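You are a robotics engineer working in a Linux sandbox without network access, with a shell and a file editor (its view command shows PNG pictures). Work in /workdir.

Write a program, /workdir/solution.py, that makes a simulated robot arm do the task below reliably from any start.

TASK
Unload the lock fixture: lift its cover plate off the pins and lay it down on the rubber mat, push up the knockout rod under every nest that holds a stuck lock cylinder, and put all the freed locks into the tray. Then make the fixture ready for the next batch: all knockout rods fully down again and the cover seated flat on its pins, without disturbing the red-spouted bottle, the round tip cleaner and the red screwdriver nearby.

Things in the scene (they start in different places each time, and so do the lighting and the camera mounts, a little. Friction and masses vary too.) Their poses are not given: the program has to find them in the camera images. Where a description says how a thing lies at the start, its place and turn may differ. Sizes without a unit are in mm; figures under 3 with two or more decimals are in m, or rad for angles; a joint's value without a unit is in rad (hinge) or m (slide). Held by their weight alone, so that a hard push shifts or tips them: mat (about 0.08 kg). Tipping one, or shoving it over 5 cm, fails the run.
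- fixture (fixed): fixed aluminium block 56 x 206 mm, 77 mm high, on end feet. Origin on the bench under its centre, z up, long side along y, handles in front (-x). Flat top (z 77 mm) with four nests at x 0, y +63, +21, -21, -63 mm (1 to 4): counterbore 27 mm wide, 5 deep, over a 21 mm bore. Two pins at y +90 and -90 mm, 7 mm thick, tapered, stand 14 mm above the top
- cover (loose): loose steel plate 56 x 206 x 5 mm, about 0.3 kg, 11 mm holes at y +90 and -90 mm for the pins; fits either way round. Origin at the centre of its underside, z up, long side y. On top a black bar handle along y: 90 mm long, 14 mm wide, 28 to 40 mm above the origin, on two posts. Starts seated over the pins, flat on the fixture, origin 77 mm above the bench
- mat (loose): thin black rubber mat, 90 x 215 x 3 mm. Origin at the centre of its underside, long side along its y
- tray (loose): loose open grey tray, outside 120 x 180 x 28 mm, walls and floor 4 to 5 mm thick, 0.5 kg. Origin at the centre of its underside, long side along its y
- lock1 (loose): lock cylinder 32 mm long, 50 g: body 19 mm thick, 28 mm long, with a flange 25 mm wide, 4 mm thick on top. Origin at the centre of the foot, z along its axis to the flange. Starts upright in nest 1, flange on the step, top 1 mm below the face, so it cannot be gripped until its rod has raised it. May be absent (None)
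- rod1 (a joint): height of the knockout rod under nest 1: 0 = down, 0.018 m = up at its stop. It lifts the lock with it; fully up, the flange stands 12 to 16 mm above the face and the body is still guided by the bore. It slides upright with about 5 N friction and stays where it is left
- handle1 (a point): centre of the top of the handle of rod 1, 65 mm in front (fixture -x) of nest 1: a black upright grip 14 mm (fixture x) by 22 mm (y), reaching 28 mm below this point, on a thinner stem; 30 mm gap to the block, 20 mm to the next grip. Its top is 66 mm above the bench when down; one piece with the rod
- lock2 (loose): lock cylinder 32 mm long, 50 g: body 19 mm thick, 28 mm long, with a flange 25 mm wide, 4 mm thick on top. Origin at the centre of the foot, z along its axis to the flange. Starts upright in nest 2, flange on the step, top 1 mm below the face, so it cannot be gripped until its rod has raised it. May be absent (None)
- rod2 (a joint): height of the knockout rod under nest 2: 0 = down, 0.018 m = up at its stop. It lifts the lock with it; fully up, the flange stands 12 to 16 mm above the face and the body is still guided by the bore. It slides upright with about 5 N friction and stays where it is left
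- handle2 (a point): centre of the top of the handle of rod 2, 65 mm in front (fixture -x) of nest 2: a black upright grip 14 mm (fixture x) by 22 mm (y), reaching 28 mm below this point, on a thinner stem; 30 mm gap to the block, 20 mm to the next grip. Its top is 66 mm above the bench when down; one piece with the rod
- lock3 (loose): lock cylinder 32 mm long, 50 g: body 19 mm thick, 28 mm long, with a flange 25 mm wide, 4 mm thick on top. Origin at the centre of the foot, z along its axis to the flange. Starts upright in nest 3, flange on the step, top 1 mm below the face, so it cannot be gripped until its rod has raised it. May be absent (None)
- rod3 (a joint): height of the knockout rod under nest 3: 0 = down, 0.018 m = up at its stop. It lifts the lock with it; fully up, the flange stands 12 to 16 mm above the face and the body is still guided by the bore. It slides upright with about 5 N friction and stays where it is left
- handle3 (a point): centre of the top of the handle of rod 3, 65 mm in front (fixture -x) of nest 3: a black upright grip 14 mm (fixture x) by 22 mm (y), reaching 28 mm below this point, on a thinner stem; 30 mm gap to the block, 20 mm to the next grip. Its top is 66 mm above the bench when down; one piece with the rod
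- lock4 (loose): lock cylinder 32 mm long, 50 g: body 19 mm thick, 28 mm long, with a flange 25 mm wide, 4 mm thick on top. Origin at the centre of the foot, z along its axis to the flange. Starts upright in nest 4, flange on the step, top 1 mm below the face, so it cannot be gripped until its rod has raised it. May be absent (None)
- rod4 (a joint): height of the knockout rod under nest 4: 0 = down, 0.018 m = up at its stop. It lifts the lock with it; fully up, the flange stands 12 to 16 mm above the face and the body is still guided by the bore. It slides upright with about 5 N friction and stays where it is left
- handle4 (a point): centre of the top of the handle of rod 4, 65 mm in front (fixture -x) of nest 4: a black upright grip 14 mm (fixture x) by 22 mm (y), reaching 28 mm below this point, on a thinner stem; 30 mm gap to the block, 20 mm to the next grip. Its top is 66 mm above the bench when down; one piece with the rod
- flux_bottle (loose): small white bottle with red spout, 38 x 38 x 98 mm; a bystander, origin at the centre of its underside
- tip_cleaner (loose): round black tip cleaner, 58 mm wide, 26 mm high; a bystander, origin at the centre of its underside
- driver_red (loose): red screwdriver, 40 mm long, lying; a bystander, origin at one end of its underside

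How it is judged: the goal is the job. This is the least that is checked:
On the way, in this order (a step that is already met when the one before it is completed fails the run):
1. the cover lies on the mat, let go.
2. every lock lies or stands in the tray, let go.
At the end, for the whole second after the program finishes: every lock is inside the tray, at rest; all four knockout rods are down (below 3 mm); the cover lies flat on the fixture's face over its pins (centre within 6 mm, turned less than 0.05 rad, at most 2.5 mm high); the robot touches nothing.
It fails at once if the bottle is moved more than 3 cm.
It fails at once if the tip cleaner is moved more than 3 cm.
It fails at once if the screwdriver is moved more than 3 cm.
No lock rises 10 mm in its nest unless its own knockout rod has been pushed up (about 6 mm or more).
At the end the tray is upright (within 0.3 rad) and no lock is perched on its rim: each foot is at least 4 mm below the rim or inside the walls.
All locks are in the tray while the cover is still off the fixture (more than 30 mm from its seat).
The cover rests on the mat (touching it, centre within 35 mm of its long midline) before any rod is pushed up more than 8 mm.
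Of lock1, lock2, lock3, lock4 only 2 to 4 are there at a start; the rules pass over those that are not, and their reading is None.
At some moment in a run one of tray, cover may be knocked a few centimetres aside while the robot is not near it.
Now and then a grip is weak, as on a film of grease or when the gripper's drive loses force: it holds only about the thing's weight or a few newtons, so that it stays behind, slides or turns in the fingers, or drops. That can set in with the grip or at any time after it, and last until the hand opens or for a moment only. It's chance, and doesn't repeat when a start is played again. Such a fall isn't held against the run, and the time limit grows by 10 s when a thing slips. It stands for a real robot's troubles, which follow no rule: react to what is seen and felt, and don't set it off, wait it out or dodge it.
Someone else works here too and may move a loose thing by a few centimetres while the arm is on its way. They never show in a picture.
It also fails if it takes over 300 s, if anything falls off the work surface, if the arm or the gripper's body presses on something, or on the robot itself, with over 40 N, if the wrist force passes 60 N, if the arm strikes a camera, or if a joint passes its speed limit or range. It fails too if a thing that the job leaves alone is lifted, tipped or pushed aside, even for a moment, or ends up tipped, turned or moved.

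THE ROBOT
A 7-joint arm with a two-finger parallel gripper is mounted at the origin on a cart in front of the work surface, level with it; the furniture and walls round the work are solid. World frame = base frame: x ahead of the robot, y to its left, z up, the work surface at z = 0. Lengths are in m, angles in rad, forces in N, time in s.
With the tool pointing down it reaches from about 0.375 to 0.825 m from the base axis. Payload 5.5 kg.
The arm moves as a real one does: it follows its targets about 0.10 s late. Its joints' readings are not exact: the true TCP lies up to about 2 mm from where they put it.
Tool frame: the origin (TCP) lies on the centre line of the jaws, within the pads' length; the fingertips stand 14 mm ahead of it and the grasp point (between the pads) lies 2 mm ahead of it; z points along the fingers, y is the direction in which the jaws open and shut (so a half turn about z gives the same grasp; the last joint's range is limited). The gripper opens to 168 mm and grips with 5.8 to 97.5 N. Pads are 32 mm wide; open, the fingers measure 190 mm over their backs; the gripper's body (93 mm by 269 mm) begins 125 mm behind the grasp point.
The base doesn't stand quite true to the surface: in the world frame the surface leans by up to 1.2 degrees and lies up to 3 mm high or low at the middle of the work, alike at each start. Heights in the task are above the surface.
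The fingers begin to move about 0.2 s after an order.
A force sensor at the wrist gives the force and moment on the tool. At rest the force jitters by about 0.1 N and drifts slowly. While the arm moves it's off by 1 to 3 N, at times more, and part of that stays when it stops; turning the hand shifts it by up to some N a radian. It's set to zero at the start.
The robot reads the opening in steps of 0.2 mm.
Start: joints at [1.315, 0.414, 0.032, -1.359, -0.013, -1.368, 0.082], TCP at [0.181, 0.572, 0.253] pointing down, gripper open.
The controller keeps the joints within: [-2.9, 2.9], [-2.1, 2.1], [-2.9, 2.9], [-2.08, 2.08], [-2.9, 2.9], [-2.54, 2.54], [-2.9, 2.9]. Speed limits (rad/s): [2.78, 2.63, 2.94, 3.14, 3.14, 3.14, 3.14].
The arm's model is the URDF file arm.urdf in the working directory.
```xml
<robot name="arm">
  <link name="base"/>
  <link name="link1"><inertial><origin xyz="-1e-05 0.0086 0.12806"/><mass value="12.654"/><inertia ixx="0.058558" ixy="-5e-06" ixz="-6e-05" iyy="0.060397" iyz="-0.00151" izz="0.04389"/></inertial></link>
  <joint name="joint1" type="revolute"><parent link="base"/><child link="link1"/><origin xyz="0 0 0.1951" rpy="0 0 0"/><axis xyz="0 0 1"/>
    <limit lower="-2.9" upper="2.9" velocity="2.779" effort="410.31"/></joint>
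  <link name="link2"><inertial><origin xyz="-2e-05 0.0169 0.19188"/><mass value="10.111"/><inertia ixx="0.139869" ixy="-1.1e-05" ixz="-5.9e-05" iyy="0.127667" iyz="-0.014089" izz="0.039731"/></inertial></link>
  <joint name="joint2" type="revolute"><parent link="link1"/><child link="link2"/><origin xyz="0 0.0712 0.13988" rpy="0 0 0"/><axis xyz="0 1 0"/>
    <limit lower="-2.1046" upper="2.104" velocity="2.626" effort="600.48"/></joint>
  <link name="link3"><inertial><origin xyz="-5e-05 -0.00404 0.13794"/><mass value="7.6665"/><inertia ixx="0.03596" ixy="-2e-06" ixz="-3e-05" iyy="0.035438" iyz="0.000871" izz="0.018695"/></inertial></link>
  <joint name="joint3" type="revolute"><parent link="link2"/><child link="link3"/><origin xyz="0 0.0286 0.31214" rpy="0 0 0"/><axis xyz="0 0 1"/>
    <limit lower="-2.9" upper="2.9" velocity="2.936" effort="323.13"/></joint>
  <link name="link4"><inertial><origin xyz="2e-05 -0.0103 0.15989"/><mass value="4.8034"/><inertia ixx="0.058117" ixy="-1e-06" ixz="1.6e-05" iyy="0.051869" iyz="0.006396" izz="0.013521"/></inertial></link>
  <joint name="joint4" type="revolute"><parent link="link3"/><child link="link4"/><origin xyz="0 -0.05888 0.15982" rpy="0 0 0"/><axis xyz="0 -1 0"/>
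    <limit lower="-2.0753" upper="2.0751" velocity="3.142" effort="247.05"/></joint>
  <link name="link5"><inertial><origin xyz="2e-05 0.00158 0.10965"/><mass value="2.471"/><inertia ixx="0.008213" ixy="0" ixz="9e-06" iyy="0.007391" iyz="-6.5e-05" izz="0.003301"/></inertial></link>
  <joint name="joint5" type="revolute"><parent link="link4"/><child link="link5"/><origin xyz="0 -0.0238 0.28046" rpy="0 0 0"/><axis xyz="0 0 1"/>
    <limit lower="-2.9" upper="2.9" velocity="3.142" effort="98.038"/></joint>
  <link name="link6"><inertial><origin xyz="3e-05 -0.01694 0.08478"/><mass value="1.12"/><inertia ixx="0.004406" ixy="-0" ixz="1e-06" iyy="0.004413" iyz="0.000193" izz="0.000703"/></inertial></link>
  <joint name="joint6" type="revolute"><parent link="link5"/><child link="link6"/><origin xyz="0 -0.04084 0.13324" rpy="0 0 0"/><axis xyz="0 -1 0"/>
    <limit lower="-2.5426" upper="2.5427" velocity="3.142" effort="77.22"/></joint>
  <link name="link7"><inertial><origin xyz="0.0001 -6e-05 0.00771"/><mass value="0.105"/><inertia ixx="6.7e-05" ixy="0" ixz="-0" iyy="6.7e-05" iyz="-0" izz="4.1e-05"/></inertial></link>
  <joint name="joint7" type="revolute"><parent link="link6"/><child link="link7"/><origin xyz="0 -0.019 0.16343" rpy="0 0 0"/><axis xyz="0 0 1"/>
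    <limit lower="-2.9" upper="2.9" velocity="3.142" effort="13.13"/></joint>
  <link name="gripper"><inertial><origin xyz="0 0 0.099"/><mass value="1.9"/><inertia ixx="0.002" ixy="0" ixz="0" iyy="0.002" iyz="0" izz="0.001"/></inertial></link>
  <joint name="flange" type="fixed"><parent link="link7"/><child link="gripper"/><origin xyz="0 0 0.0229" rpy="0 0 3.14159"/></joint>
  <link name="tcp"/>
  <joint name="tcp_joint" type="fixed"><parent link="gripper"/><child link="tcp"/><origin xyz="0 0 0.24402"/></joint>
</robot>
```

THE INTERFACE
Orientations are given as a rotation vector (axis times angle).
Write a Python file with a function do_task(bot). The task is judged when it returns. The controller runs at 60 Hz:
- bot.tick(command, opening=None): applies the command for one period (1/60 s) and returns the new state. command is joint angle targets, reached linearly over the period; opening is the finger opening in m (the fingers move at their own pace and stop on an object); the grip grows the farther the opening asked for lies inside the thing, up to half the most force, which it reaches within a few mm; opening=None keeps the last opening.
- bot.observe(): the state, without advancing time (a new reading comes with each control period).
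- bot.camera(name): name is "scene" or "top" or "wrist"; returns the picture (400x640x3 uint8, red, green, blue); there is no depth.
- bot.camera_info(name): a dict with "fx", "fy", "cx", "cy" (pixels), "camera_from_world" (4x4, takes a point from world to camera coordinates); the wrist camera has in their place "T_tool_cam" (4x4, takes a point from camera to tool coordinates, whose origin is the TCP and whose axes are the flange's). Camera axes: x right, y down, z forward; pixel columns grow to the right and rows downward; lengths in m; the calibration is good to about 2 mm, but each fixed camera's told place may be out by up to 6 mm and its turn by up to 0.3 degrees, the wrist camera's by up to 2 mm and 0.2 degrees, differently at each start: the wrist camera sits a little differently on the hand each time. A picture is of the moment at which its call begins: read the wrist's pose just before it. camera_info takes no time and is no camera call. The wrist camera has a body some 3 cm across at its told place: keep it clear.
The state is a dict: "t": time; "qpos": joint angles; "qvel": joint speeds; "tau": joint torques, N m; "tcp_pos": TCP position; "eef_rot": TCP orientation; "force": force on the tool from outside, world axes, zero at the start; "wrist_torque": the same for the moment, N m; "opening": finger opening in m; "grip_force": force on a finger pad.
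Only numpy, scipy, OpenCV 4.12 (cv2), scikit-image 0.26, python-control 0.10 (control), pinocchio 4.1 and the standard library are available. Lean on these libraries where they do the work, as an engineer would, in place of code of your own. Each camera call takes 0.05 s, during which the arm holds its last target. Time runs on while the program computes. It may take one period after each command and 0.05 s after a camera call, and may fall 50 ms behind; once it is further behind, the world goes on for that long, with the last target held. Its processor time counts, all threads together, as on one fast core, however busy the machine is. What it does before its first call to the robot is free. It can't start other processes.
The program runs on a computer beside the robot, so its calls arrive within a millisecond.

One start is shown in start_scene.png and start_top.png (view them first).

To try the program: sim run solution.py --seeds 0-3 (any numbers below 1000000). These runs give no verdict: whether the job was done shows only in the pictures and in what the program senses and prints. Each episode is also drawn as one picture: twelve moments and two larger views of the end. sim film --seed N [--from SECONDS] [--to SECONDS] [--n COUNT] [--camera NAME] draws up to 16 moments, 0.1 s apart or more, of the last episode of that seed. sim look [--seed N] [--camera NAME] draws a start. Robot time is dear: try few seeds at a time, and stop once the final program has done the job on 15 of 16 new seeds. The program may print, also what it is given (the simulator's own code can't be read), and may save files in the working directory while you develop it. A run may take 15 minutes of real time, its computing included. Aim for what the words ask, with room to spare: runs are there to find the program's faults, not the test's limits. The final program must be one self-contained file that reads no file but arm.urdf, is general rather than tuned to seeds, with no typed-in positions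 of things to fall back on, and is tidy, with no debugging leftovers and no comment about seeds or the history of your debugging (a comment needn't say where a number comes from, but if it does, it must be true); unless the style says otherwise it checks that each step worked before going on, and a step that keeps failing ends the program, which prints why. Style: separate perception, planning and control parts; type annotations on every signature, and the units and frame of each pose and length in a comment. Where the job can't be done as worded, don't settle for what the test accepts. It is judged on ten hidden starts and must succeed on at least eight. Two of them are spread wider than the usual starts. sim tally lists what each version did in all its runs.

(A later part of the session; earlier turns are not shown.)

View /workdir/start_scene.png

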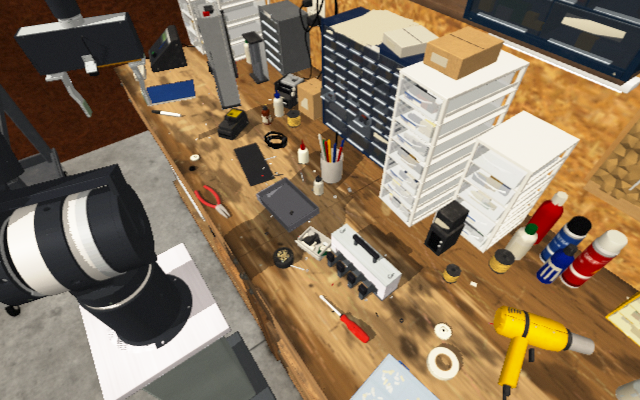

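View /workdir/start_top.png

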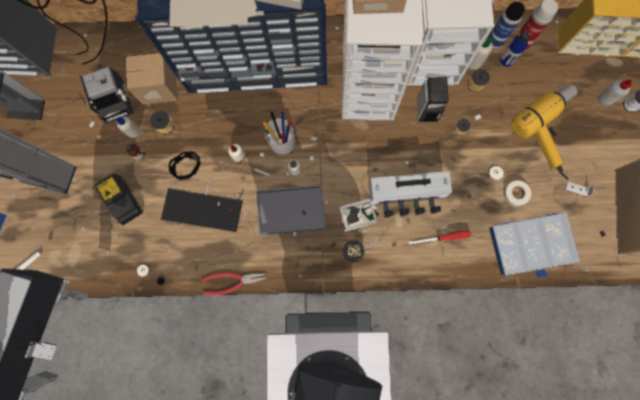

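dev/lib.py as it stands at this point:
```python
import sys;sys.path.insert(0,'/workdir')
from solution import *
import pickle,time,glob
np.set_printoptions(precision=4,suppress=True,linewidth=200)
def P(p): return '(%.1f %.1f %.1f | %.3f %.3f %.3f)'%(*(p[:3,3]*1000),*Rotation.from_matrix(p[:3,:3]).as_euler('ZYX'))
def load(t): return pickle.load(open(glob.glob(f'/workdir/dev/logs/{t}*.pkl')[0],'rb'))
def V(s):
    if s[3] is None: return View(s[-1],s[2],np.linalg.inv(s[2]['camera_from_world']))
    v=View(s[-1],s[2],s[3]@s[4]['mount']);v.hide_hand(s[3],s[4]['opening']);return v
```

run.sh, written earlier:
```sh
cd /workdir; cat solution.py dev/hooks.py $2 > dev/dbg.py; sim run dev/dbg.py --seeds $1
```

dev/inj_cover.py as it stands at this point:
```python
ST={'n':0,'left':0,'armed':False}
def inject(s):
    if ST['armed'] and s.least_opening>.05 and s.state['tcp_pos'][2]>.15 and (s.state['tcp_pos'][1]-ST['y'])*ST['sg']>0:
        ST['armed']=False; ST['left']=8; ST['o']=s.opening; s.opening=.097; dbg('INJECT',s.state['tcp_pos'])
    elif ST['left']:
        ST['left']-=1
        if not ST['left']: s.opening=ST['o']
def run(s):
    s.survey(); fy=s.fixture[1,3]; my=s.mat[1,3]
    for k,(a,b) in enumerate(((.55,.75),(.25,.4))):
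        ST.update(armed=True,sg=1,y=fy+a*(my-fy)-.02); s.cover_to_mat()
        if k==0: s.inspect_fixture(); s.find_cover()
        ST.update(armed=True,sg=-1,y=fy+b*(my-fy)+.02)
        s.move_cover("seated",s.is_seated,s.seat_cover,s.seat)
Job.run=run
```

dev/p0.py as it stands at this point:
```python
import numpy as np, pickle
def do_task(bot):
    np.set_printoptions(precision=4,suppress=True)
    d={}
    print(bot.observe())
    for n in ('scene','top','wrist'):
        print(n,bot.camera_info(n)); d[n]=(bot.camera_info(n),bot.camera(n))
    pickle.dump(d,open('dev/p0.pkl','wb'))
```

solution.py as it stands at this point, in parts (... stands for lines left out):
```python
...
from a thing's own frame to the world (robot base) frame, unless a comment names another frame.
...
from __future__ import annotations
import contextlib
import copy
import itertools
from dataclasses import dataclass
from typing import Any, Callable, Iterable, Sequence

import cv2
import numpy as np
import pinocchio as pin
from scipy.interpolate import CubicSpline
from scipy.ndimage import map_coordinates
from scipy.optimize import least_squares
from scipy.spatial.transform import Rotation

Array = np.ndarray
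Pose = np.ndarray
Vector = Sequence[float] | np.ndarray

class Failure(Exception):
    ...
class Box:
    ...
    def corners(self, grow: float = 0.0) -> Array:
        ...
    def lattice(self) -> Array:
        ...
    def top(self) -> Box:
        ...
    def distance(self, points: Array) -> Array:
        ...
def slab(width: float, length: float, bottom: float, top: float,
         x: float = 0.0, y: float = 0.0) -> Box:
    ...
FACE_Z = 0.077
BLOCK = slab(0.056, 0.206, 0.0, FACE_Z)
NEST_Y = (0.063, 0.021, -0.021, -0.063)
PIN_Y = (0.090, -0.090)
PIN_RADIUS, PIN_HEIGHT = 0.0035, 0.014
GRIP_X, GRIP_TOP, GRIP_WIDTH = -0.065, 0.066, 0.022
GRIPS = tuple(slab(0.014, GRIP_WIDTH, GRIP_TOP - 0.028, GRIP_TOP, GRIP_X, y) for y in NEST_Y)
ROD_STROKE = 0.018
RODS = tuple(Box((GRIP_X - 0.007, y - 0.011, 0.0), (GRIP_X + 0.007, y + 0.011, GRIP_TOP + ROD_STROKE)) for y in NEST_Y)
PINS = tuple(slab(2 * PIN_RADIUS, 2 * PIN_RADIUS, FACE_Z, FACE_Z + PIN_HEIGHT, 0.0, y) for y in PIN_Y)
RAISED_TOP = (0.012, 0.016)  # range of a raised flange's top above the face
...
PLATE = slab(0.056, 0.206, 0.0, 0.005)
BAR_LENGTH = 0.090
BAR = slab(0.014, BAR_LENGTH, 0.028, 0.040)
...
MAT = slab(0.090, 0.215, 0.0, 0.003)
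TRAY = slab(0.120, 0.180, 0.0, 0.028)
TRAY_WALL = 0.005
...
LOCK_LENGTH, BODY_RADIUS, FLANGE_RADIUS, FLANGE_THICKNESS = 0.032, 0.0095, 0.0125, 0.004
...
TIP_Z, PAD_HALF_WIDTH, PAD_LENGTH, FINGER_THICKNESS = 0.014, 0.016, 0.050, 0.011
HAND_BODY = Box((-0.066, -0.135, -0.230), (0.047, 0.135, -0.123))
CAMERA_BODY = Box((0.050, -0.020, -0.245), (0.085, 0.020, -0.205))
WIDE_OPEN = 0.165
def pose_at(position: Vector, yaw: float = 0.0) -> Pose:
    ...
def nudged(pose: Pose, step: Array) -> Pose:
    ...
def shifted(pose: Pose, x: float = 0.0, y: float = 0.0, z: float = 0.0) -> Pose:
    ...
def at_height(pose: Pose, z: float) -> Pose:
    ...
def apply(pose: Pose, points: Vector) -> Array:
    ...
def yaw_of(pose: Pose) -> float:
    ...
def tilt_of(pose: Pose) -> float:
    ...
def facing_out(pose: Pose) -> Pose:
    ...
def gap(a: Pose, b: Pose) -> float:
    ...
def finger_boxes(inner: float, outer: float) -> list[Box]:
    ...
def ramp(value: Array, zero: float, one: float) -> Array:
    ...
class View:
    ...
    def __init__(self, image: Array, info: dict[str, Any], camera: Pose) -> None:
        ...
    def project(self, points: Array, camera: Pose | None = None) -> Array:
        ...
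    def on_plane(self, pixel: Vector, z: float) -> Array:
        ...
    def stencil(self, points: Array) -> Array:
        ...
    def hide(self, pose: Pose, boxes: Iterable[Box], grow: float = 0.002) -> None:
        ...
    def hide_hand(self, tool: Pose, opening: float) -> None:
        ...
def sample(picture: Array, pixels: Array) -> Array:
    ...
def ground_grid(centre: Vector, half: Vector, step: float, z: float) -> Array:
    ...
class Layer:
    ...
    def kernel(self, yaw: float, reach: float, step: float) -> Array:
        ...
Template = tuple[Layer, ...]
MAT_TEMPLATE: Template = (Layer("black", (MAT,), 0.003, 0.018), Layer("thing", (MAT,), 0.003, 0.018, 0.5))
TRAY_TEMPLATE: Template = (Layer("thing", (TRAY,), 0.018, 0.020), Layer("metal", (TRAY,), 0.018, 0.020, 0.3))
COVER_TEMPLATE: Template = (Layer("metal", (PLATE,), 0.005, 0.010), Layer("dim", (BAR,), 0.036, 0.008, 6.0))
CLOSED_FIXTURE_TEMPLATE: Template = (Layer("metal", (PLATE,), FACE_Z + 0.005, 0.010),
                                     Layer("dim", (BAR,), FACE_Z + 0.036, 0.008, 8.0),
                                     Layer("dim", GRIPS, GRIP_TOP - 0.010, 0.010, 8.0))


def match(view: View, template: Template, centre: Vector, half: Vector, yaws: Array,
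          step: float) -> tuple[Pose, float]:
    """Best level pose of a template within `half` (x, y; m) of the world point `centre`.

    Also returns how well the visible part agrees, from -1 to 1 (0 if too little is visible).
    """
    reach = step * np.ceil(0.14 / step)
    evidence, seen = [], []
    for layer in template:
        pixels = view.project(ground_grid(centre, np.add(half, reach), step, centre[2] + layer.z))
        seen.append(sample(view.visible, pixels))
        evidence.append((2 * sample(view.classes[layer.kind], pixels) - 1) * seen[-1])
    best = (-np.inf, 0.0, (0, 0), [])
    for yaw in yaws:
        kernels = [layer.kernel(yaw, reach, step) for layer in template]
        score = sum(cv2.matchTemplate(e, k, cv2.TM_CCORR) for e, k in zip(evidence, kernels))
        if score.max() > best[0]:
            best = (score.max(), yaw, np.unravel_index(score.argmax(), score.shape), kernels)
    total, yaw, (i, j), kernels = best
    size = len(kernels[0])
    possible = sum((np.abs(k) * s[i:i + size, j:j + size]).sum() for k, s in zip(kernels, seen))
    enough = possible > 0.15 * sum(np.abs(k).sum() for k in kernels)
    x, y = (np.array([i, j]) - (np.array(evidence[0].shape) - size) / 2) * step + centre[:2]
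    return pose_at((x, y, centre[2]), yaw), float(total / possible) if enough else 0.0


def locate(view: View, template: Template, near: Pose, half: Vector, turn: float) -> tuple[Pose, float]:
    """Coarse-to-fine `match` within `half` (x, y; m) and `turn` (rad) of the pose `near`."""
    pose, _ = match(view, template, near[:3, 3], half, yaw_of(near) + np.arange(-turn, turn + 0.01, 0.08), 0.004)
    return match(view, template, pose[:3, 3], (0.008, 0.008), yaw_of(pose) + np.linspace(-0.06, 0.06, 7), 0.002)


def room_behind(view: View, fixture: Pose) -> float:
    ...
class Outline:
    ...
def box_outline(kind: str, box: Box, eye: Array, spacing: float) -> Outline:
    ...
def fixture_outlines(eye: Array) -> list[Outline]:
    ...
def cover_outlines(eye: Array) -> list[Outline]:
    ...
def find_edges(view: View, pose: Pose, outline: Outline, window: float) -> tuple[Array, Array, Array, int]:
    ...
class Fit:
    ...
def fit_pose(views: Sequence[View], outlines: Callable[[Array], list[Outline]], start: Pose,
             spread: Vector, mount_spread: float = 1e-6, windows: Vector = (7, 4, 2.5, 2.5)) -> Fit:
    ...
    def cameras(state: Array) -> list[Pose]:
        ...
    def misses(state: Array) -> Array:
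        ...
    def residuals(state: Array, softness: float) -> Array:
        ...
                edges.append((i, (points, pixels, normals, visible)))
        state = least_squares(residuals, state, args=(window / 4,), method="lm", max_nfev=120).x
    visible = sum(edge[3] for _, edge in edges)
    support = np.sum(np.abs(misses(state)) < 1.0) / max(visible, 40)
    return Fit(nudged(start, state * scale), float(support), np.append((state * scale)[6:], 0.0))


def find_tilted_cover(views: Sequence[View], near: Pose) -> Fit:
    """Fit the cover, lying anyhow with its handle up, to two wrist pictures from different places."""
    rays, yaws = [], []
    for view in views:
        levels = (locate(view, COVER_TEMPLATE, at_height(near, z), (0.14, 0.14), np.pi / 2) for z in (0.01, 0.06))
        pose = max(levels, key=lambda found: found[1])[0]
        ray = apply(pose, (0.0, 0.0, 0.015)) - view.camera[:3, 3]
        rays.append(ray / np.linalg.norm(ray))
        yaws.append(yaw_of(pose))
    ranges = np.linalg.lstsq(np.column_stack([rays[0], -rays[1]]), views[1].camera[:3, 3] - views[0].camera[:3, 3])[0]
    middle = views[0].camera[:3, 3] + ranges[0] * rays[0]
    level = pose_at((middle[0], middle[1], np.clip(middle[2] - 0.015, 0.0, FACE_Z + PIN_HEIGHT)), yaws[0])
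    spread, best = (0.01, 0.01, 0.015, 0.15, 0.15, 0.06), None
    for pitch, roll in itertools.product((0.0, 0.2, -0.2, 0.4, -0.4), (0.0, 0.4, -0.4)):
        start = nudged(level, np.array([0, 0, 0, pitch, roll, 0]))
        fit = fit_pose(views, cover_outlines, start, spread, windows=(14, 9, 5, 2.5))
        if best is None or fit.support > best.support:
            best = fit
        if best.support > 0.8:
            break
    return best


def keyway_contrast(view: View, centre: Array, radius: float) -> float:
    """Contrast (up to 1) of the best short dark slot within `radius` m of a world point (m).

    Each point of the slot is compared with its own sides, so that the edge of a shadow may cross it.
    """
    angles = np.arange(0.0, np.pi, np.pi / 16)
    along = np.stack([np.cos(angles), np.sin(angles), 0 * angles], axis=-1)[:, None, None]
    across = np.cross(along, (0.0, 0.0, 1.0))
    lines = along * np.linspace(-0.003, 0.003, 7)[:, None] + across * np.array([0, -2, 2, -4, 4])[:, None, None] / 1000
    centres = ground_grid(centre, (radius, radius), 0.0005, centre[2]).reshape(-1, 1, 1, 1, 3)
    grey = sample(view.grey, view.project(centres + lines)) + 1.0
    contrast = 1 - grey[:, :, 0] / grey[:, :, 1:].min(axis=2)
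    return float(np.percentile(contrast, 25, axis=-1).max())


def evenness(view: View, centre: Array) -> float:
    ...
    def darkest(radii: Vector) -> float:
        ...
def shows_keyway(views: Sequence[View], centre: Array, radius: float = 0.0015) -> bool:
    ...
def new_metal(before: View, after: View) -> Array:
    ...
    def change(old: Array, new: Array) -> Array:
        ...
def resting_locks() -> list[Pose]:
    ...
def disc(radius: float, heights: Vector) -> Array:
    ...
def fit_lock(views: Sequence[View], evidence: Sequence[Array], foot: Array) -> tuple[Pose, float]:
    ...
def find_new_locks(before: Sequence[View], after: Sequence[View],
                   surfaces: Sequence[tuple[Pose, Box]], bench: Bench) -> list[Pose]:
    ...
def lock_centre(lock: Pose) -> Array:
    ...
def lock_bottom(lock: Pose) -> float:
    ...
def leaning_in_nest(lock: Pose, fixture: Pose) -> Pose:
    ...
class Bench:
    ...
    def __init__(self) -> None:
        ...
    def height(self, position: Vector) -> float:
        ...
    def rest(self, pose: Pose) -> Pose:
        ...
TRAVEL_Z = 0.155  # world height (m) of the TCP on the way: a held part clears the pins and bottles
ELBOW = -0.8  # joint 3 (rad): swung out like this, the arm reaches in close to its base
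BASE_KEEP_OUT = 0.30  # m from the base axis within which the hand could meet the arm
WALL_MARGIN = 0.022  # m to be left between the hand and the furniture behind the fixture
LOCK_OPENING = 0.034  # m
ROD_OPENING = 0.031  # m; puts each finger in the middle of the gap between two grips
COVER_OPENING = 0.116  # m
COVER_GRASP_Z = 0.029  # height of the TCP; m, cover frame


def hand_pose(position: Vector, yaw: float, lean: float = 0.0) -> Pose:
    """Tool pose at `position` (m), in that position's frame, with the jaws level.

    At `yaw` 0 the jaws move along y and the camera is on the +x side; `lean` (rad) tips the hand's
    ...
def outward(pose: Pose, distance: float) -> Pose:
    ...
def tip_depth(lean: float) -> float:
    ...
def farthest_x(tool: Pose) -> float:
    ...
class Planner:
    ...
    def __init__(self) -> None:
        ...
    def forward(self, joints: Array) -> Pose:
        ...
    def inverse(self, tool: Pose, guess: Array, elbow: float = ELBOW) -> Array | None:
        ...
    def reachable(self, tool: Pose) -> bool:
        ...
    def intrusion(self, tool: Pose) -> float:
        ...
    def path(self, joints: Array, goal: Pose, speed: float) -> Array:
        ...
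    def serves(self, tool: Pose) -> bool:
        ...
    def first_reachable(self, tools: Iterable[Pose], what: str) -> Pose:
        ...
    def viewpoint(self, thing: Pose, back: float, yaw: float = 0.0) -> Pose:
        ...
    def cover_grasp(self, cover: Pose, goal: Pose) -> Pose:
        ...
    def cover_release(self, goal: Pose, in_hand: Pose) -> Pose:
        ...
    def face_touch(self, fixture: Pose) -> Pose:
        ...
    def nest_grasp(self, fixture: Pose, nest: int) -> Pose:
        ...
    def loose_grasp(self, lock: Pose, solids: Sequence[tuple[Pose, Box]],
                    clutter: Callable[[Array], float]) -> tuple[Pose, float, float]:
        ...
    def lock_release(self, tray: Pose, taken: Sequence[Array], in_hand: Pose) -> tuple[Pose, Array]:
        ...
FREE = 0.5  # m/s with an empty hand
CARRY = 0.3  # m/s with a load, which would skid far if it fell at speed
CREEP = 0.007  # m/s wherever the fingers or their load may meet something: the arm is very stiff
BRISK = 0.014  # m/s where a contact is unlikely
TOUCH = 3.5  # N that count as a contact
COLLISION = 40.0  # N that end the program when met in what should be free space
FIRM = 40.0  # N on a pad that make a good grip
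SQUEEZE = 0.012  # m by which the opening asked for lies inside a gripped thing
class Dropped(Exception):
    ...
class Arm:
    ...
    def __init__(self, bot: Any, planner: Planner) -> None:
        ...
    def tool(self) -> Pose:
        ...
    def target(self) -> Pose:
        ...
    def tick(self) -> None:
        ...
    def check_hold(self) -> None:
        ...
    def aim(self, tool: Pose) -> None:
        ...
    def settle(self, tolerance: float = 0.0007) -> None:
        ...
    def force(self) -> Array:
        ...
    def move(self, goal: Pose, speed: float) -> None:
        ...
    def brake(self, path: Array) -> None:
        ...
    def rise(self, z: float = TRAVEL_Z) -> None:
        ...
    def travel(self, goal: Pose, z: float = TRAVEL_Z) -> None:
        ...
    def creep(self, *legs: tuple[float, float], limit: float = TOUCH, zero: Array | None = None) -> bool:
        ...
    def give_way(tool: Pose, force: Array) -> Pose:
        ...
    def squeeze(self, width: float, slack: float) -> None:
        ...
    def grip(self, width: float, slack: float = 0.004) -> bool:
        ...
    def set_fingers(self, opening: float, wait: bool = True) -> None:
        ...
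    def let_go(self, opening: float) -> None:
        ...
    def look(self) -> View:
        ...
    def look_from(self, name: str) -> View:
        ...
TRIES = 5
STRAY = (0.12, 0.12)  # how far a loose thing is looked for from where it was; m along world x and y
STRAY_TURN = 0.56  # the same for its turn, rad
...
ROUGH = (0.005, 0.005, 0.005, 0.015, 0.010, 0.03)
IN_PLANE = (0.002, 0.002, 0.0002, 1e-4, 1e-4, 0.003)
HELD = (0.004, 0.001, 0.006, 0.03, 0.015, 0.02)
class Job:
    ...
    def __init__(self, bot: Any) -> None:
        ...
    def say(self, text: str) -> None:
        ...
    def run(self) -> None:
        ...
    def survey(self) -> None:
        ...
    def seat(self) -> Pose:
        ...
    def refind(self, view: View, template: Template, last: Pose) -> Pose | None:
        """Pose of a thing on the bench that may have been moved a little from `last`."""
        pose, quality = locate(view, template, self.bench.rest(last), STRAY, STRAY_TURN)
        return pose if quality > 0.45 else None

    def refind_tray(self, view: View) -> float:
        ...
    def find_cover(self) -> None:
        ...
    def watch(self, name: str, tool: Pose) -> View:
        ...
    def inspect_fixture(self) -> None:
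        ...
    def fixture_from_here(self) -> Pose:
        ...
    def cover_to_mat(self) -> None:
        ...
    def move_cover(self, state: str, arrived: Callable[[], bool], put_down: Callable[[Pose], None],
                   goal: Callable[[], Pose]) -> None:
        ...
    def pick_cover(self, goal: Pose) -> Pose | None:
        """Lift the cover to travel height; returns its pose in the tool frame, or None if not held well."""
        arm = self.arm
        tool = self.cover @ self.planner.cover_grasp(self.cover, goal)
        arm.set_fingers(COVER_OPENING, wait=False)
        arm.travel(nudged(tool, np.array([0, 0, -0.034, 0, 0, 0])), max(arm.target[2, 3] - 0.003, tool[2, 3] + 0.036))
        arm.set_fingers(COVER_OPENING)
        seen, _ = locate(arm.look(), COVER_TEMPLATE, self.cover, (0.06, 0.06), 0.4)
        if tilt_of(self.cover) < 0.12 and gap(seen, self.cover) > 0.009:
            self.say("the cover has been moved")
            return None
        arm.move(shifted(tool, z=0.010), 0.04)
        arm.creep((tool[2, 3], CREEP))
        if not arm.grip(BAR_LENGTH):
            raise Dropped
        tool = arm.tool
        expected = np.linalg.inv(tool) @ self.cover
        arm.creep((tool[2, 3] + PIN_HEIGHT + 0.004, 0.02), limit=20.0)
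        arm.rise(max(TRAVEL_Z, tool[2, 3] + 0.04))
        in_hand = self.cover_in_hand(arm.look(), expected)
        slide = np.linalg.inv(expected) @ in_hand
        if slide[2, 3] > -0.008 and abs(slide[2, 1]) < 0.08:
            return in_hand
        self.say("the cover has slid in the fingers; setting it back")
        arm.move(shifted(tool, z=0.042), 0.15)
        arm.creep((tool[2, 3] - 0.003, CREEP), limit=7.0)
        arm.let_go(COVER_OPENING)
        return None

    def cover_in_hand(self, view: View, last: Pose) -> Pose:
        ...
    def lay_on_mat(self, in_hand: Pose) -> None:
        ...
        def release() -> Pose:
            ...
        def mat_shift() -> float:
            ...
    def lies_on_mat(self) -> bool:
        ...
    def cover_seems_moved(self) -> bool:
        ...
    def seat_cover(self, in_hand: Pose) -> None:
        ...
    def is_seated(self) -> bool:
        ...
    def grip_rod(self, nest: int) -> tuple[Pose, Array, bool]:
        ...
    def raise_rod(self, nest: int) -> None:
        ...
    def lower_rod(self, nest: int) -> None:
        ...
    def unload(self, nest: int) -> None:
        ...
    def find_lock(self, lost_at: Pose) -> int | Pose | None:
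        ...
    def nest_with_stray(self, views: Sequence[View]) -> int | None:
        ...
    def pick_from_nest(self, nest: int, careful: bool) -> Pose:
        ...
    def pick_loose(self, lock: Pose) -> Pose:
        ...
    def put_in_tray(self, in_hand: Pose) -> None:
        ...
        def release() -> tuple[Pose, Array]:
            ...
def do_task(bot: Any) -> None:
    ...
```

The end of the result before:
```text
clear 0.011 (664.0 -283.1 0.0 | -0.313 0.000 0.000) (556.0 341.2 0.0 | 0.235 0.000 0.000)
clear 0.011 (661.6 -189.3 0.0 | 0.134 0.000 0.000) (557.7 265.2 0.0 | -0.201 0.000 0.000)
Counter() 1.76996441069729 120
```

```bash
cd /workdir; cat > dev/inj_wall.py <<'E'
_rb=room_behind
def room_behind(v,f): return _rb(v,f)-.024
E
sed -i 's/((.55,.75),(.25,.4))/((.25,.15),(.3,.3))/' dev/inj_cover.py
mv dev/logs/*.txt dev/old/; bash dev/run.sh 27 dev/inj_wall.py; grep -hE "grip|creep|fixtu" dev/logs/*.txt | cut -c1-140;mv dev/logs/*.txt dev/old/; bash dev/run.sh 7 dev/inj_cover.py; grep -hE "SAY|INJ|grip" dev/logs/*.txt | cut -c1-130
```

```text
seed 27: ran (111.06 s, 5.22 s of it while the program computed)
  peaks (forces smoothed over 0.04 s; joint_speed as a share of its limit): {'wrist_N': 22.31, 'joint_speed': 0.54}; upsets: ['mat was moved 32 mm at 2.2 s']
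  printed:
      25.3 s  the cover is on the mat
      33.9 s  locks in nests [1, 4]
      68.4 s  lock 1 is in the tray
    stopped: the tray is not to be seen
    log 2223985_32179
seed 27 drawn, picture: /workdir/pics/film_13_27.png
1 run
   8.3 creep 119.6->109.6 at 109.6 False Fmax [1.1 0.4 0.4] open 115.9
  11.5 grip True (640.8 -209.9 109.6 | -0.151 -0.169 3.140) moved [-0.1 -0.3  0.3] Fmax [1.5 4.8 0.5] open 89.4 f 48.8
  12.7 creep 109.3->127.3 at 127.0 False Fmax [3.  6.2 5.5] open 89.4
  22.1 creep 78.6->17.1 at 36.2 True Fmax [3.1 1.  5.9] open 89.4
  33.9 fit [10, 11, 12] fixtu (642.2 -207.5 3.8 | -0.152 -0.015 -0.001) sup 1.00 d [0.31   2.3763 0.1591] [-0.4774 -2.2447  0.    ]
  37.4 creep 103.4->90.7 at 96.3 True Fmax [ 2.8  1.4 13.2] open 0.5
  39.3 fit [13] fixtu (642.3 -207.4 2.4 | -0.151 -0.015 -0.001) sup 1.00 d [ 0.0614  0.1041 -0.0835] 
  41.9 creep 84.6->61.3 at 60.7 False Fmax [0.9 0.5 0.8] open 31.1
  43.3 grip True (586.3 -135.1 60.7 | -0.151 -0.014 3.140) moved [0.1 0.2 0. ] Fmax [5.1 6.8 3.3] open 21.7 f 48.7
  45.2 creep 60.7->93.3 at 78.9 True Fmax [ 8.9  5.8 22.2] open 21.7
  49.3 fit [15] fixtu (642.9 -206.9 2.5 | -0.152 -0.015 -0.001) sup 0.25 d [0.6338 0.634  0.0118] 
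  52.3 creep 120.0->102.9 at 102.7 False Fmax [0.6 0.4 1. ] open 33.9
  53.7 grip True (650.1 -145.1 102.7 | 0.643 -0.709 3.127) moved [ 0.  0. -0.] Fmax [0.3 0.4 0.4] open 23.2 f 48.7
  54.9 creep 102.8->124.9 at 125.3 False Fmax [1.  2.9 1.3] open 23.2
  65.2 creep 87.0->32.6 at 43.9 True Fmax [0.9 0.7 2.8] open 23.2
  71.9 fit [19] fixtu (642.2 -207.4 2.4 | -0.151 -0.015 -0.001) sup 1.00 d [-0.0478  0.0555 -0.0527] 
  74.5 creep 84.9->61.5 at 60.9 False Fmax [1.  0.7 0.7] open 31.1
  75.9 grip True (567.2 -259.7 60.9 | -0.152 -0.014 3.140) moved [ 0. -0.  0.] Fmax [1.7 0.9 1.2] open 21.7 f 48.7
  77.5 creep 60.9->93.5 at 79.1 True Fmax [13.6  5.  22.3] open 21.7
  81.0 fit [20] fixtu (642.7 -207.3 2.5 | -0.152 -0.015 -0.001) sup 1.00 d [0.4566 0.1645 0.0394] 
  84.0 creep 118.3->101.2 at 101.1 False Fmax [0.5 0.4 0.9] open 33.9
  85.4 grip True (637.0 -265.7 101.1 | 0.552 -0.411 3.130) moved [-0.4  0.3 -0.2] Fmax [0.4 0.4 0.6] open 23.2 f 48.8
  86.6 creep 101.1->123.2 at 123.7 False Fmax [1.2 1.3 1.6] open 23.2
seed 7: ran (48.53 s, 7.38 s of it while the program computed)
  peaks (forces smoothed over 0.04 s; joint_speed as a share of its limit): {'wrist_N': 5.27, 'joint_speed': 0.5}; upsets: ['tray knocked at 33.3 s']
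  printed:
      14.1 s  the cover has slipped out of the fingers
      30.6 s  the cover has slid in the fingers; setting it back
    stopped: the cover is not to be seen with its handle up
    log 2224739_32179
seed 7 drawn, picture: /workdir/pics/film_14_7.png
1 run
  10.3 grip True (523.8 -269.1 108.5 | -0.194 -0.005 -3.140) moved [ 0.  0. -0.] Fmax [0.4 1.2 0.4] open 89.4 f 48.8
  13.3 INJECT [ 0.517  -0.2008  0.1546]
  14.1 SAY the cover has slipped out of the fingers
  28.4 grip True (513.6 -73.4 70.8 | -0.247 -0.374 2.822) moved [-0.1  0.1  0. ] Fmax [0.5 1.1 0.5] open 89.4 f 48.7
  30.6 SAY the cover has slid in the fingers; setting it back
```

```bash
cd /workdir; grep locate dev/old/2223985*.txt; sed -n '/ 28.4 grip/,$p' dev/logs/2224739*.txt | cut -c1-140; python - <<'E'
import pickle,cv2,numpy as np
a=pickle.load(open('dev/logs/2223985_32179.pkl','rb'))[0]
b=pickle.load(open('dev/logs/2224739_32179.pkl','rb'))[0]
print(len(a),len(b))
z=lambda s,i:s[i][-1][0:265,:,::-1]
L=[z(a,i) for i in (15,16,17,18,20,21,22,23,24)]+[z(b,i) for i in range(len(b)-6,len(b))]
cv2.imwrite('m.png',np.vstack([np.hstack(L[i:i+3]) for i in range(0,len(L),3)]))
E
```

View /workdir/m.png

```text
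   0.0 locate 0 CLOSE (646.0 -210.0 0.0 | -0.162 0.000 0.000) q 0.46
   0.0 locate 0 MAT_T (444.0 94.0 0.0 | 0.469 0.000 0.000) q 0.95
   0.0 locate 0 TRAY_ (506.0 288.0 0.0 | 0.689 0.000 0.000) q 0.86
   4.0 locate 1 COVER (640.0 -210.0 77.0 | -0.142 0.000 0.000) q 0.80
   5.2 locate 2 COVER (641.3 -209.7 80.6 | -0.151 0.000 0.000) q 0.82
  16.2 locate 4 MAT_T (414.0 112.0 3.6 | 0.469 0.000 0.000) q 0.96
  17.7 locate 5 MAT_T (414.0 114.0 3.6 | 0.469 0.000 0.000) q 0.94
  25.1 locate 6 COVER (415.8 112.0 7.1 | 0.469 0.000 0.000) q 0.82
  25.3 locate 7 MAT_T (414.0 112.0 3.6 | 0.469 0.000 0.000) q 0.92
  43.3 locate 14 COVER (412.9 112.2 4.4 | 0.469 0.000 0.000) q 0.56
  59.8 locate 16 TRAY_ (506.0 286.0 -0.3 | 0.669 0.000 0.000) q 0.88
  61.3 locate 17 TRAY_ (506.0 286.0 -0.3 | 0.669 0.000 0.000) q 0.88
  90.3 locate 21 TRAY_ (522.0 268.0 -0.3 | 0.669 0.000 0.000) q 0.69
  91.5 locate 22 TRAY_ (502.0 290.0 -0.2 | 0.669 0.000 0.000) q 0.88
  93.5 locate 23 TRAY_ (512.0 282.0 -0.4 | 0.689 0.000 0.000) q 0.79
  95.6 locate 24 TRAY_ (522.0 268.0 -0.3 | 0.689 0.000 0.000) q 0.70
  97.1 locate 25 TRAY_ (560.0 222.0 -0.2 | 0.669 0.000 0.000) q 0.38
  98.3 locate 26 TRAY_ (560.0 222.0 -0.2 | 0.629 0.000 0.000) q 0.40
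  99.5 locate 27 TRAY_ (502.0 290.0 -0.2 | 0.669 0.000 0.000) q 0.88
 101.4 locate 28 TRAY_ (512.0 282.0 -0.4 | 0.689 0.000 0.000) q 0.79
 103.5 locate 29 TRAY_ (522.0 268.0 -0.3 | 0.689 0.000 0.000) q 0.70
 105.0 locate 30 TRAY_ (560.0 222.0 -0.2 | 0.669 0.000 0.000) q 0.38
 106.2 locate 31 TRAY_ (560.0 222.0 -0.2 | 0.649 0.000 0.000) q 0.41
 107.5 locate 32 TRAY_ (502.0 290.0 -0.2 | 0.669 0.000 0.000) q 0.88
 109.4 locate 33 TRAY_ (512.0 282.0 -0.4 | 0.689 0.000 0.000) q 0.79
  28.4 grip True (513.6 -73.4 70.8 | -0.247 -0.374 2.822) moved [-0.1  0.1  0. ] Fmax [0.5 1.1 0.5] open 89.4 f 48.7
  29.6 creep 70.8->88.8 at 88.9 False Fmax [1.  0.7 4.6] open 89.6
  30.6 fit [8] cover (517.6 -84.5 124.7 | -0.252 -0.323 -0.315) sup 0.74 d [-3.7043 -0.2131 -4.7551] 
  30.6 fit [8] cover (520.5 -84.7 110.6 | -0.247 -0.366 -0.298) sup 0.80 d [-0.764  -0.3679 -3.8062] 
  30.6 SAY the cover has slid in the fingers; setting it back
  37.3 creep 114.4->67.8 at 72.7 True Fmax [2.6 0.9 4.9] open 89.6
  40.6 locate 9 COVER (533.1 -88.7 45.2 | -0.287 0.000 0.000) q 0.35
  40.6 fit [9] cover (533.1 -87.9 37.2 | -0.279 0.007 0.005) sup 0.18 d [ 0.0567  0.7529 -7.9797] 
  43.1 locate 10 COVER (533.1 -86.7 10.0 | -0.238 0.000 0.000) q 0.35
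  43.1 locate 10 COVER (525.1 -82.7 60.0 | -0.398 0.000 0.000) q 0.43
  43.1 locate 11 COVER (565.1 31.3 10.0 | -0.378 0.000 0.000) q 0.29
  43.1 locate 11 COVER (531.1 -232.7 60.0 | -0.178 0.000 0.000) q 0.35
  43.1 fit [10, 11] cover (492.2 -25.4 116.6 | -0.475 0.188 0.248) sup 0.09 d [ 4.5527  9.7622 25.5583] 
  43.1 fit [10, 11] cover (486.6 -19.7 91.9 | -0.499 0.503 -0.239) sup 0.13 d [-1.1241 15.5142  0.9476] 
  43.1 fit [10, 11] cover (485.5 -35.8 111.6 | -0.464 0.198 0.346) sup 0.10 d [-2.1593 -0.6518 20.561 ] 
  43.1 fit [10, 11] cover (486.3 -35.5 111.7 | -0.439 0.202 0.375) sup 0.09 d [-1.3559 -0.2995 20.6898] 
  43.1 fit [10, 11] cover (489.4 -35.9 66.0 | -0.501 0.193 0.128) sup 0.08 d [  1.6863  -0.7706 -24.964 ] 
  43.1 fit [10, 11] cover (491.7 -35.9 100.8 | -0.639 -0.440 0.258) sup 0.08 d [ 4.0382 -0.7284  9.8196] 
  43.1 fit [10, 11] cover (492.3 -25.5 116.3 | -0.477 0.187 0.245) sup 0.10 d [ 4.5725  9.6518 25.2718] 
  43.1 fit [10, 11] cover (484.2 -19.7 87.4 | -0.556 0.581 -0.303) sup 0.12 d [-3.4779 15.5025 -3.5914] 
  43.1 fit [10, 11] cover (491.9 -34.9 101.4 | -0.626 -0.414 0.242) sup 0.07 d [ 4.2098  0.2799 10.4234] 
  43.1 fit [10, 11] cover (492.3 -24.9 115.6 | -0.464 0.192 0.292) sup 0.10 d [ 4.6077 10.2396 24.5508] 
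  43.1 fit [10, 11] cover (490.4 -37.1 56.0 | -0.511 0.179 0.151) sup 0.10 d [  2.67    -1.9081 -34.9989] 
  43.1 fit [10, 11] cover (467.3 -29.2 80.3 | -0.083 0.402 0.250) sup 0.08 d [-20.4237   5.9632 -10.7015] 
  43.1 fit [10, 11] cover (492.3 -25.5 117.3 | -0.478 0.193 0.221) sup 0.09 d [ 4.5752  9.6211 26.323 ] 
  43.1 fit [10, 11] cover (482.8 -29.0 65.0 | -0.366 0.603 -0.061) sup 0.12 d [ -4.8663   6.1165 -26.0117] 
  43.1 fit [10, 11] cover (491.1 -34.4 104.7 | -0.409 -0.343 -0.534) sup 0.06 d [ 3.387   0.8125 13.6892] 
34 12
```

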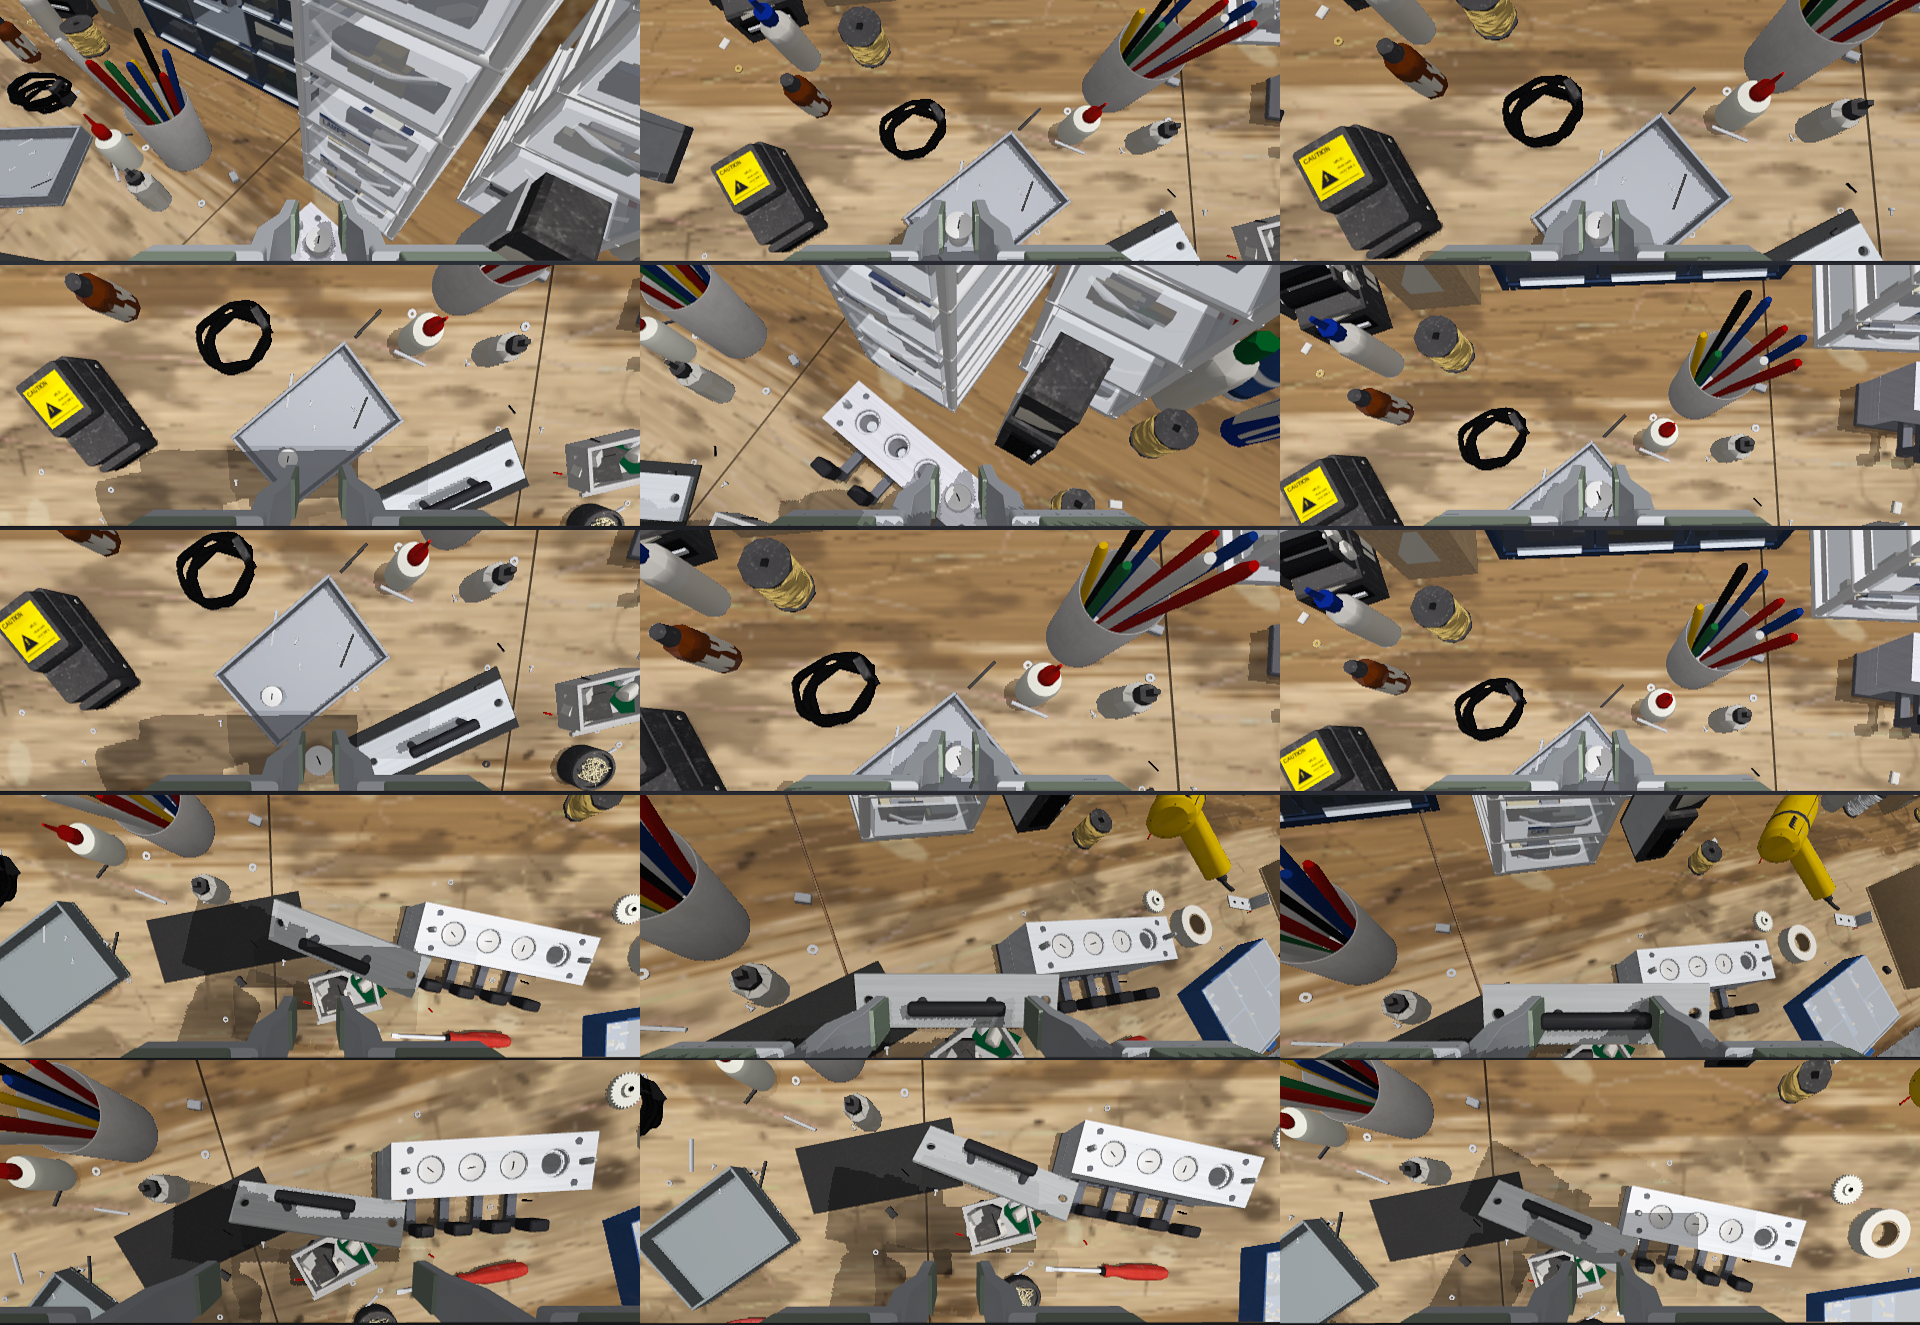

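```bash
cd /workdir; python - <<'E'
s=open('solution.py').read()
def rep(a,b):
    global s
    assert s.count(a)==1,(s.count(a),a); s=s.replace(a,b)
def between(a,b,new):
    global s
    assert s.count(a)==1,(s.count(a),a); i=s.index(a); j=s.index(b,i); s=s[:i]+new+s[j:]
between('    Also returns how well the visible part agrees','def locate(','''    Also returns how well the visible part agrees, up to 1; less when only a little is visible.
    """
    reach = step * np.ceil(0.14 / step)
    evidence, seen = [], []
    for layer in template:
        pixels = view.project(ground_grid(centre, np.add(half, reach), step, centre[2] + layer.z))
        seen.append(sample(view.visible, pixels))
        evidence.append((2 * sample(view.classes[layer.kind], pixels) - 1) * seen[-1])
    best = (np.eye(4), -np.inf)
    for yaw in yaws:
        kernels = [layer.kernel(yaw, reach, step) for layer in template]
        weights = sum(np.abs(kernel) for kernel in kernels)
        score = sum(cv2.matchTemplate(e, k, cv2.TM_CCORR) for e, k in zip(evidence, kernels))
        score /= 0.9 * cv2.matchTemplate(seen[0], weights, cv2.TM_CCORR) + 0.1 * weights.sum()
        if score.max() > best[1]:
            cell = np.unravel_index(score.argmax(), score.shape)
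            x, y = centre[:2] + step * (cell - (np.array(score.shape) - 1) / 2)
            best = (pose_at((x, y, centre[2]), yaw), float(score.max()))
    return best


''')
between('def find_tilted_cover','def keyway_contrast','''def find_tilted_cover(views: Sequence[View], near: Pose) -> Fit:
    """Fit the cover, lying anyhow with its handle up, to wrist pictures from different places."""
    def row(xs: Vector, half_length: float, z: float, count: int = 7) -> Array:
        return np.array([(x, y, z) for x in xs for y in np.linspace(-half_length, half_length, count)])

    probes = (("dim", 1.0, row((0.0,), 0.040, 0.036)),
              ("dim", -0.6, np.vstack([row((-0.012, 0.012), 0.075, 0.005, 2), row((-0.022, 0.022), 0.03, 0.005, 3)])),
              ("metal", 1.0, np.vstack([row((-0.022, 0.022), 0.096, 0.005), row((0.0,), 0.070, 0.005, 2)])),
              ("metal", -0.7, np.vstack([row((-0.036, 0.036), 0.096, 0.005), row((-0.015, 0.015), 0.112, 0.005, 2)])))
    blurred = [{kind: cv2.GaussianBlur((view.classes[kind] - 0.4) * view.visible, (0, 0), 1.5) for kind in ("dim", "metal")}
               for view in views]

    def misfit(states: Array) -> Array:
        turns, total = Rotation.from_euler("ZXY", states[3:].T).as_matrix(), 0.0
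        for (kind, weight, points), (view, classes) in itertools.product(probes, zip(views, blurred)):
            world = points @ turns.transpose(0, 2, 1) + states[:3].T[:, None]
            total -= weight * sample(classes[kind], view.project(world)).mean(axis=1)
        return total

    x, y = near[:2, 3]
    bounds = [(x - 0.12, x + 0.12), (y - 0.16, y + 0.16), (-0.005, 0.10), (-1.6, 1.6), (-0.55, 0.55), (-0.7, 0.7)]
    fits = []
    for attempt in range(5):
        state = differential_evolution(misfit, bounds, strategy="randtobest1bin", popsize=60, maxiter=70, polish=False,
                                       vectorized=True, updating="deferred", rng=attempt).x
        start = pose_at(state[:3])
        start[:3, :3] = Rotation.from_euler("ZXY", state[3:]).as_matrix()
        fits.append(fit_pose(views, cover_outlines, start, (0.01, 0.01, 0.015, 0.15, 0.15, 0.06), windows=(10, 6, 3, 2.5)))
        if fits[-1].support > 0.75:
            break
    return max(fits, key=lambda fit: fit.support)


''')
rep('import least_squares','import differential_evolution, least_squares')
rep('COVER_GRASP_Z = 0.029','COVER_GRASP_Z = 0.025')
rep('''        if slide[2, 3] > -0.008 and abs(slide[2, 1]) < 0.08:
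            return in_hand''','''        if tilt_of(self.cover) > 0.12 or (slide[2, 3] > -0.010 and abs(slide[2, 1]) < 0.08):
            return in_hand  # a cover that was leaning has no safe place to go back to''')
rep('return pose if quality > 0.45 else None','return pose if quality > 0.4 else None')
open('solution.py','w').write(s)
E
cat > dev/t.py <<'E'
from lib import *
sh=load('2223985')[0];T=pose_at((.506,.286,0),.669)
for i in (16,17,21,22,23,24,25,26):
    v=V(sh[i]);v.hide(pose_at((.414,.112,0),.469),[MAT]);t=time.time();p,q=locate(v,TRAY_TEMPLATE,T,STRAY,STRAY_TURN);print(i,P(p),round(q,2),round(time.time()-t,2))
for tag,i,n in (('2224739',10,(.533,-.088)),('2224739',5,(.51,-.12)),('2219984',18,(.35,.17)),('2219984',24,(.43,-.0)),('2219984',33,(.52,-.06)),('2220340',33,(.48,.0)),('2220384',20,(.51,-.08)),('2220384',32,(.51,-.12)),('2220384',36,(.52,-.1))):
    sh=load(tag)[0];t=time.time();f=find_tilted_cover([V(sh[i]),V(sh[i+1])],pose_at((*n,0)));print(tag,i,P(f.pose),round(f.support,2),round(time.time()-t,1))
ci=pickle.load(open('dev/p0.pkl','rb'))['top'][0]
for i in [1,2,3,4]+list(range(7,31)):
    im=cv2.imread(f'pics/look_{i}.png'); t=time.time()
    v=View(im[...,::-1],ci,np.linalg.inv(ci['camera_from_world'])); o=[]
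    for T,tu,b in ((CLOSED_FIXTURE_TEMPLATE,np.pi,BLOCK),(MAT_TEMPLATE,np.pi/2,MAT),(TRAY_TEMPLATE,np.pi/2,TRAY)):
        p,q=locate(v,T,pose_at((.55,0,0)),(.24,.56),tu); v.hide(p,[b]); o.append((p,q))
    print(i,[(*(x[0][:2,3]*1000).round().astype(int).tolist(),round(yaw_of(x[0]),2),round(x[1],2)) for x in o],round(time.time()-t,2))
E
python dev/t.py
```

```text
16 (506.0 286.0 0.0 | 0.669 0.000 0.000) 0.83 0.38
17 (506.0 286.0 0.0 | 0.669 0.000 0.000) 0.83 0.38
21 (504.0 290.0 0.0 | 0.689 0.000 0.000) 0.65 0.38
22 (502.0 290.0 0.0 | 0.669 0.000 0.000) 0.87 0.38
23 (504.0 290.0 0.0 | 0.689 0.000 0.000) 0.72 0.38
24 (504.0 290.0 0.0 | 0.689 0.000 0.000) 0.61 0.38
25 (504.0 290.0 0.0 | 0.689 0.000 0.000) 0.6 0.38
26 (504.0 290.0 0.0 | 0.689 0.000 0.000) 0.58 0.38
2224739 10 (519.9 -83.6 31.4 | -0.433 0.434 -0.139) 0.72 2.9
2224739 5 (521.1 -84.7 45.2 | -0.247 -0.374 -0.320) 0.86 0.6
2219984 18 (337.4 184.0 2.6 | -0.100 -0.093 0.003) 0.99 0.6
2219984 24 (451.7 -15.9 29.3 | 0.087 -0.055 -0.245) 0.9 0.6
2219984 33 (530.6 -73.0 12.9 | 0.195 0.439 0.120) 0.61 4.2
2220340 33 (480.2 50.0 25.6 | 0.451 -0.048 -0.221) 0.85 0.6
2220384 20 (481.7 -65.5 36.7 | -0.881 0.011 0.004) 0.85 0.7
2220384 32 (520.6 -97.9 48.0 | -0.158 -0.429 -0.360) 0.84 0.7
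2220384 36 (520.5 -98.1 48.7 | -0.165 -0.417 -0.358) 0.71 2.8
1 [(496, -306, -0.34, 0.51), (464, 354, -0.23, 0.95), (432, 136, 1.45, 0.82)] 1.18
2 [(554, -216, 0.12, 0.46), (462, 138, 0.07, 0.96), (448, 378, -1.33, 0.79)] 1.18
3 [(626, -196, -0.28, 0.5), (424, 266, -0.21, 0.95), (462, 58, -1.49, 0.89)] 1.18
4 [(542, -260, -0.06, 0.48), (444, 134, 0.57, 0.94), (504, 294, 0.55, 0.83)] 1.18
7 [(574, -246, -0.22, 0.49), (462, 92, 0.09, 0.96), (394, 376, -0.45, 0.84)] 1.18
8 [(600, -238, -0.16, 0.54), (518, 80, -0.05, 0.9), (464, 328, -0.19, 0.92)] 1.18
9 [(596, -274, -0.2, 0.42), (516, 150, 0.13, 0.88), (468, 394, -1.41, 0.82)] 1.18
10 [(528, -250, -0.22, 0.48), (546, 98, 0.17, 0.95), (496, 360, 0.55, 0.74)] 1.18
11 [(536, -212, 0.12, 0.55), (388, 364, 0.15, 0.95), (450, 120, -0.27, 0.92)] 1.18
12 [(604, -258, -0.06, 0.45), (418, 146, -0.17, 0.95), (482, 382, -0.31, 0.86)] 1.18
13 [(632, -272, -0.14, 0.47), (466, 344, 0.33, 0.86), (406, 102, 1.21, 0.92)] 1.18
14 [(570, -248, -0.32, 0.45), (478, 96, 0.37, 0.96), (396, 368, 0.55, 0.77)] 1.18
15 [(556, -188, -0.26, 0.51), (492, 378, 0.09, 0.93), (442, 118, 0.37, 0.91)] 1.18
16 [(596, -256, -0.2, 0.38), (424, 310, 0.41, 0.94), (428, 82, -1.41, 0.84)] 1.17
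17 [(534, -254, 0.04, 0.45), (408, 302, 0.07, 0.96), (406, 72, -1.57, 0.87)] 1.18
18 [(524, -268, -0.38, 0.43), (518, 362, 0.05, 0.85), (460, 114, -0.61, 0.84)] 1.19
19 [(552, -264, -0.2, 0.5), (552, -14, 0.19, 0.93), (434, 220, -0.03, 0.9)] 1.18
20 [(642, -220, -0.16, 0.41), (466, 316, -0.05, 0.83), (434, 84, -1.29, 0.88)] 1.19
21 [(474, -284, -0.36, 0.57), (482, 388, 0.35, 0.92), (442, 140, 0.25, 0.9)] 1.2
22 [(570, -184, -0.28, 0.52), (404, 114, 0.23, 0.9), (420, 354, -0.07, 0.9)] 1.18
23 [(550, -302, -0.1, 0.39), (486, 310, 0.31, 0.93), (416, 114, 0.63, 0.83)] 1.2
24 [(576, -244, -0.3, 0.46), (446, 112, -0.31, 0.85), (410, 380, 0.05, 0.86)] 1.2
25 [(518, -288, -0.06, 0.53), (492, 370, -0.03, 0.94), (396, 106, -0.29, 0.93)] 1.19
26 [(536, -290, -0.22, 0.48), (464, 376, 0.05, 0.94), (430, 90, 1.49, 0.91)] 1.18
27 [(624, -184, -0.1, 0.48), (486, 86, -0.33, 0.96), (464, 300, -1.39, 0.81)] 1.17
28 [(646, -284, -0.08, 0.41), (422, 398, 0.63, 0.93), (460, 164, 0.11, 0.84)] 1.18
29 [(554, -318, -0.06, 0.44), (486, 374, 0.35, 0.92), (458, 160, 0.89, 0.83)] 1.17
30 [(640, -196, -0.22, 0.47), (456, 118, 0.41, 0.95), (530, 310, 0.63, 0.84)] 1.17
```

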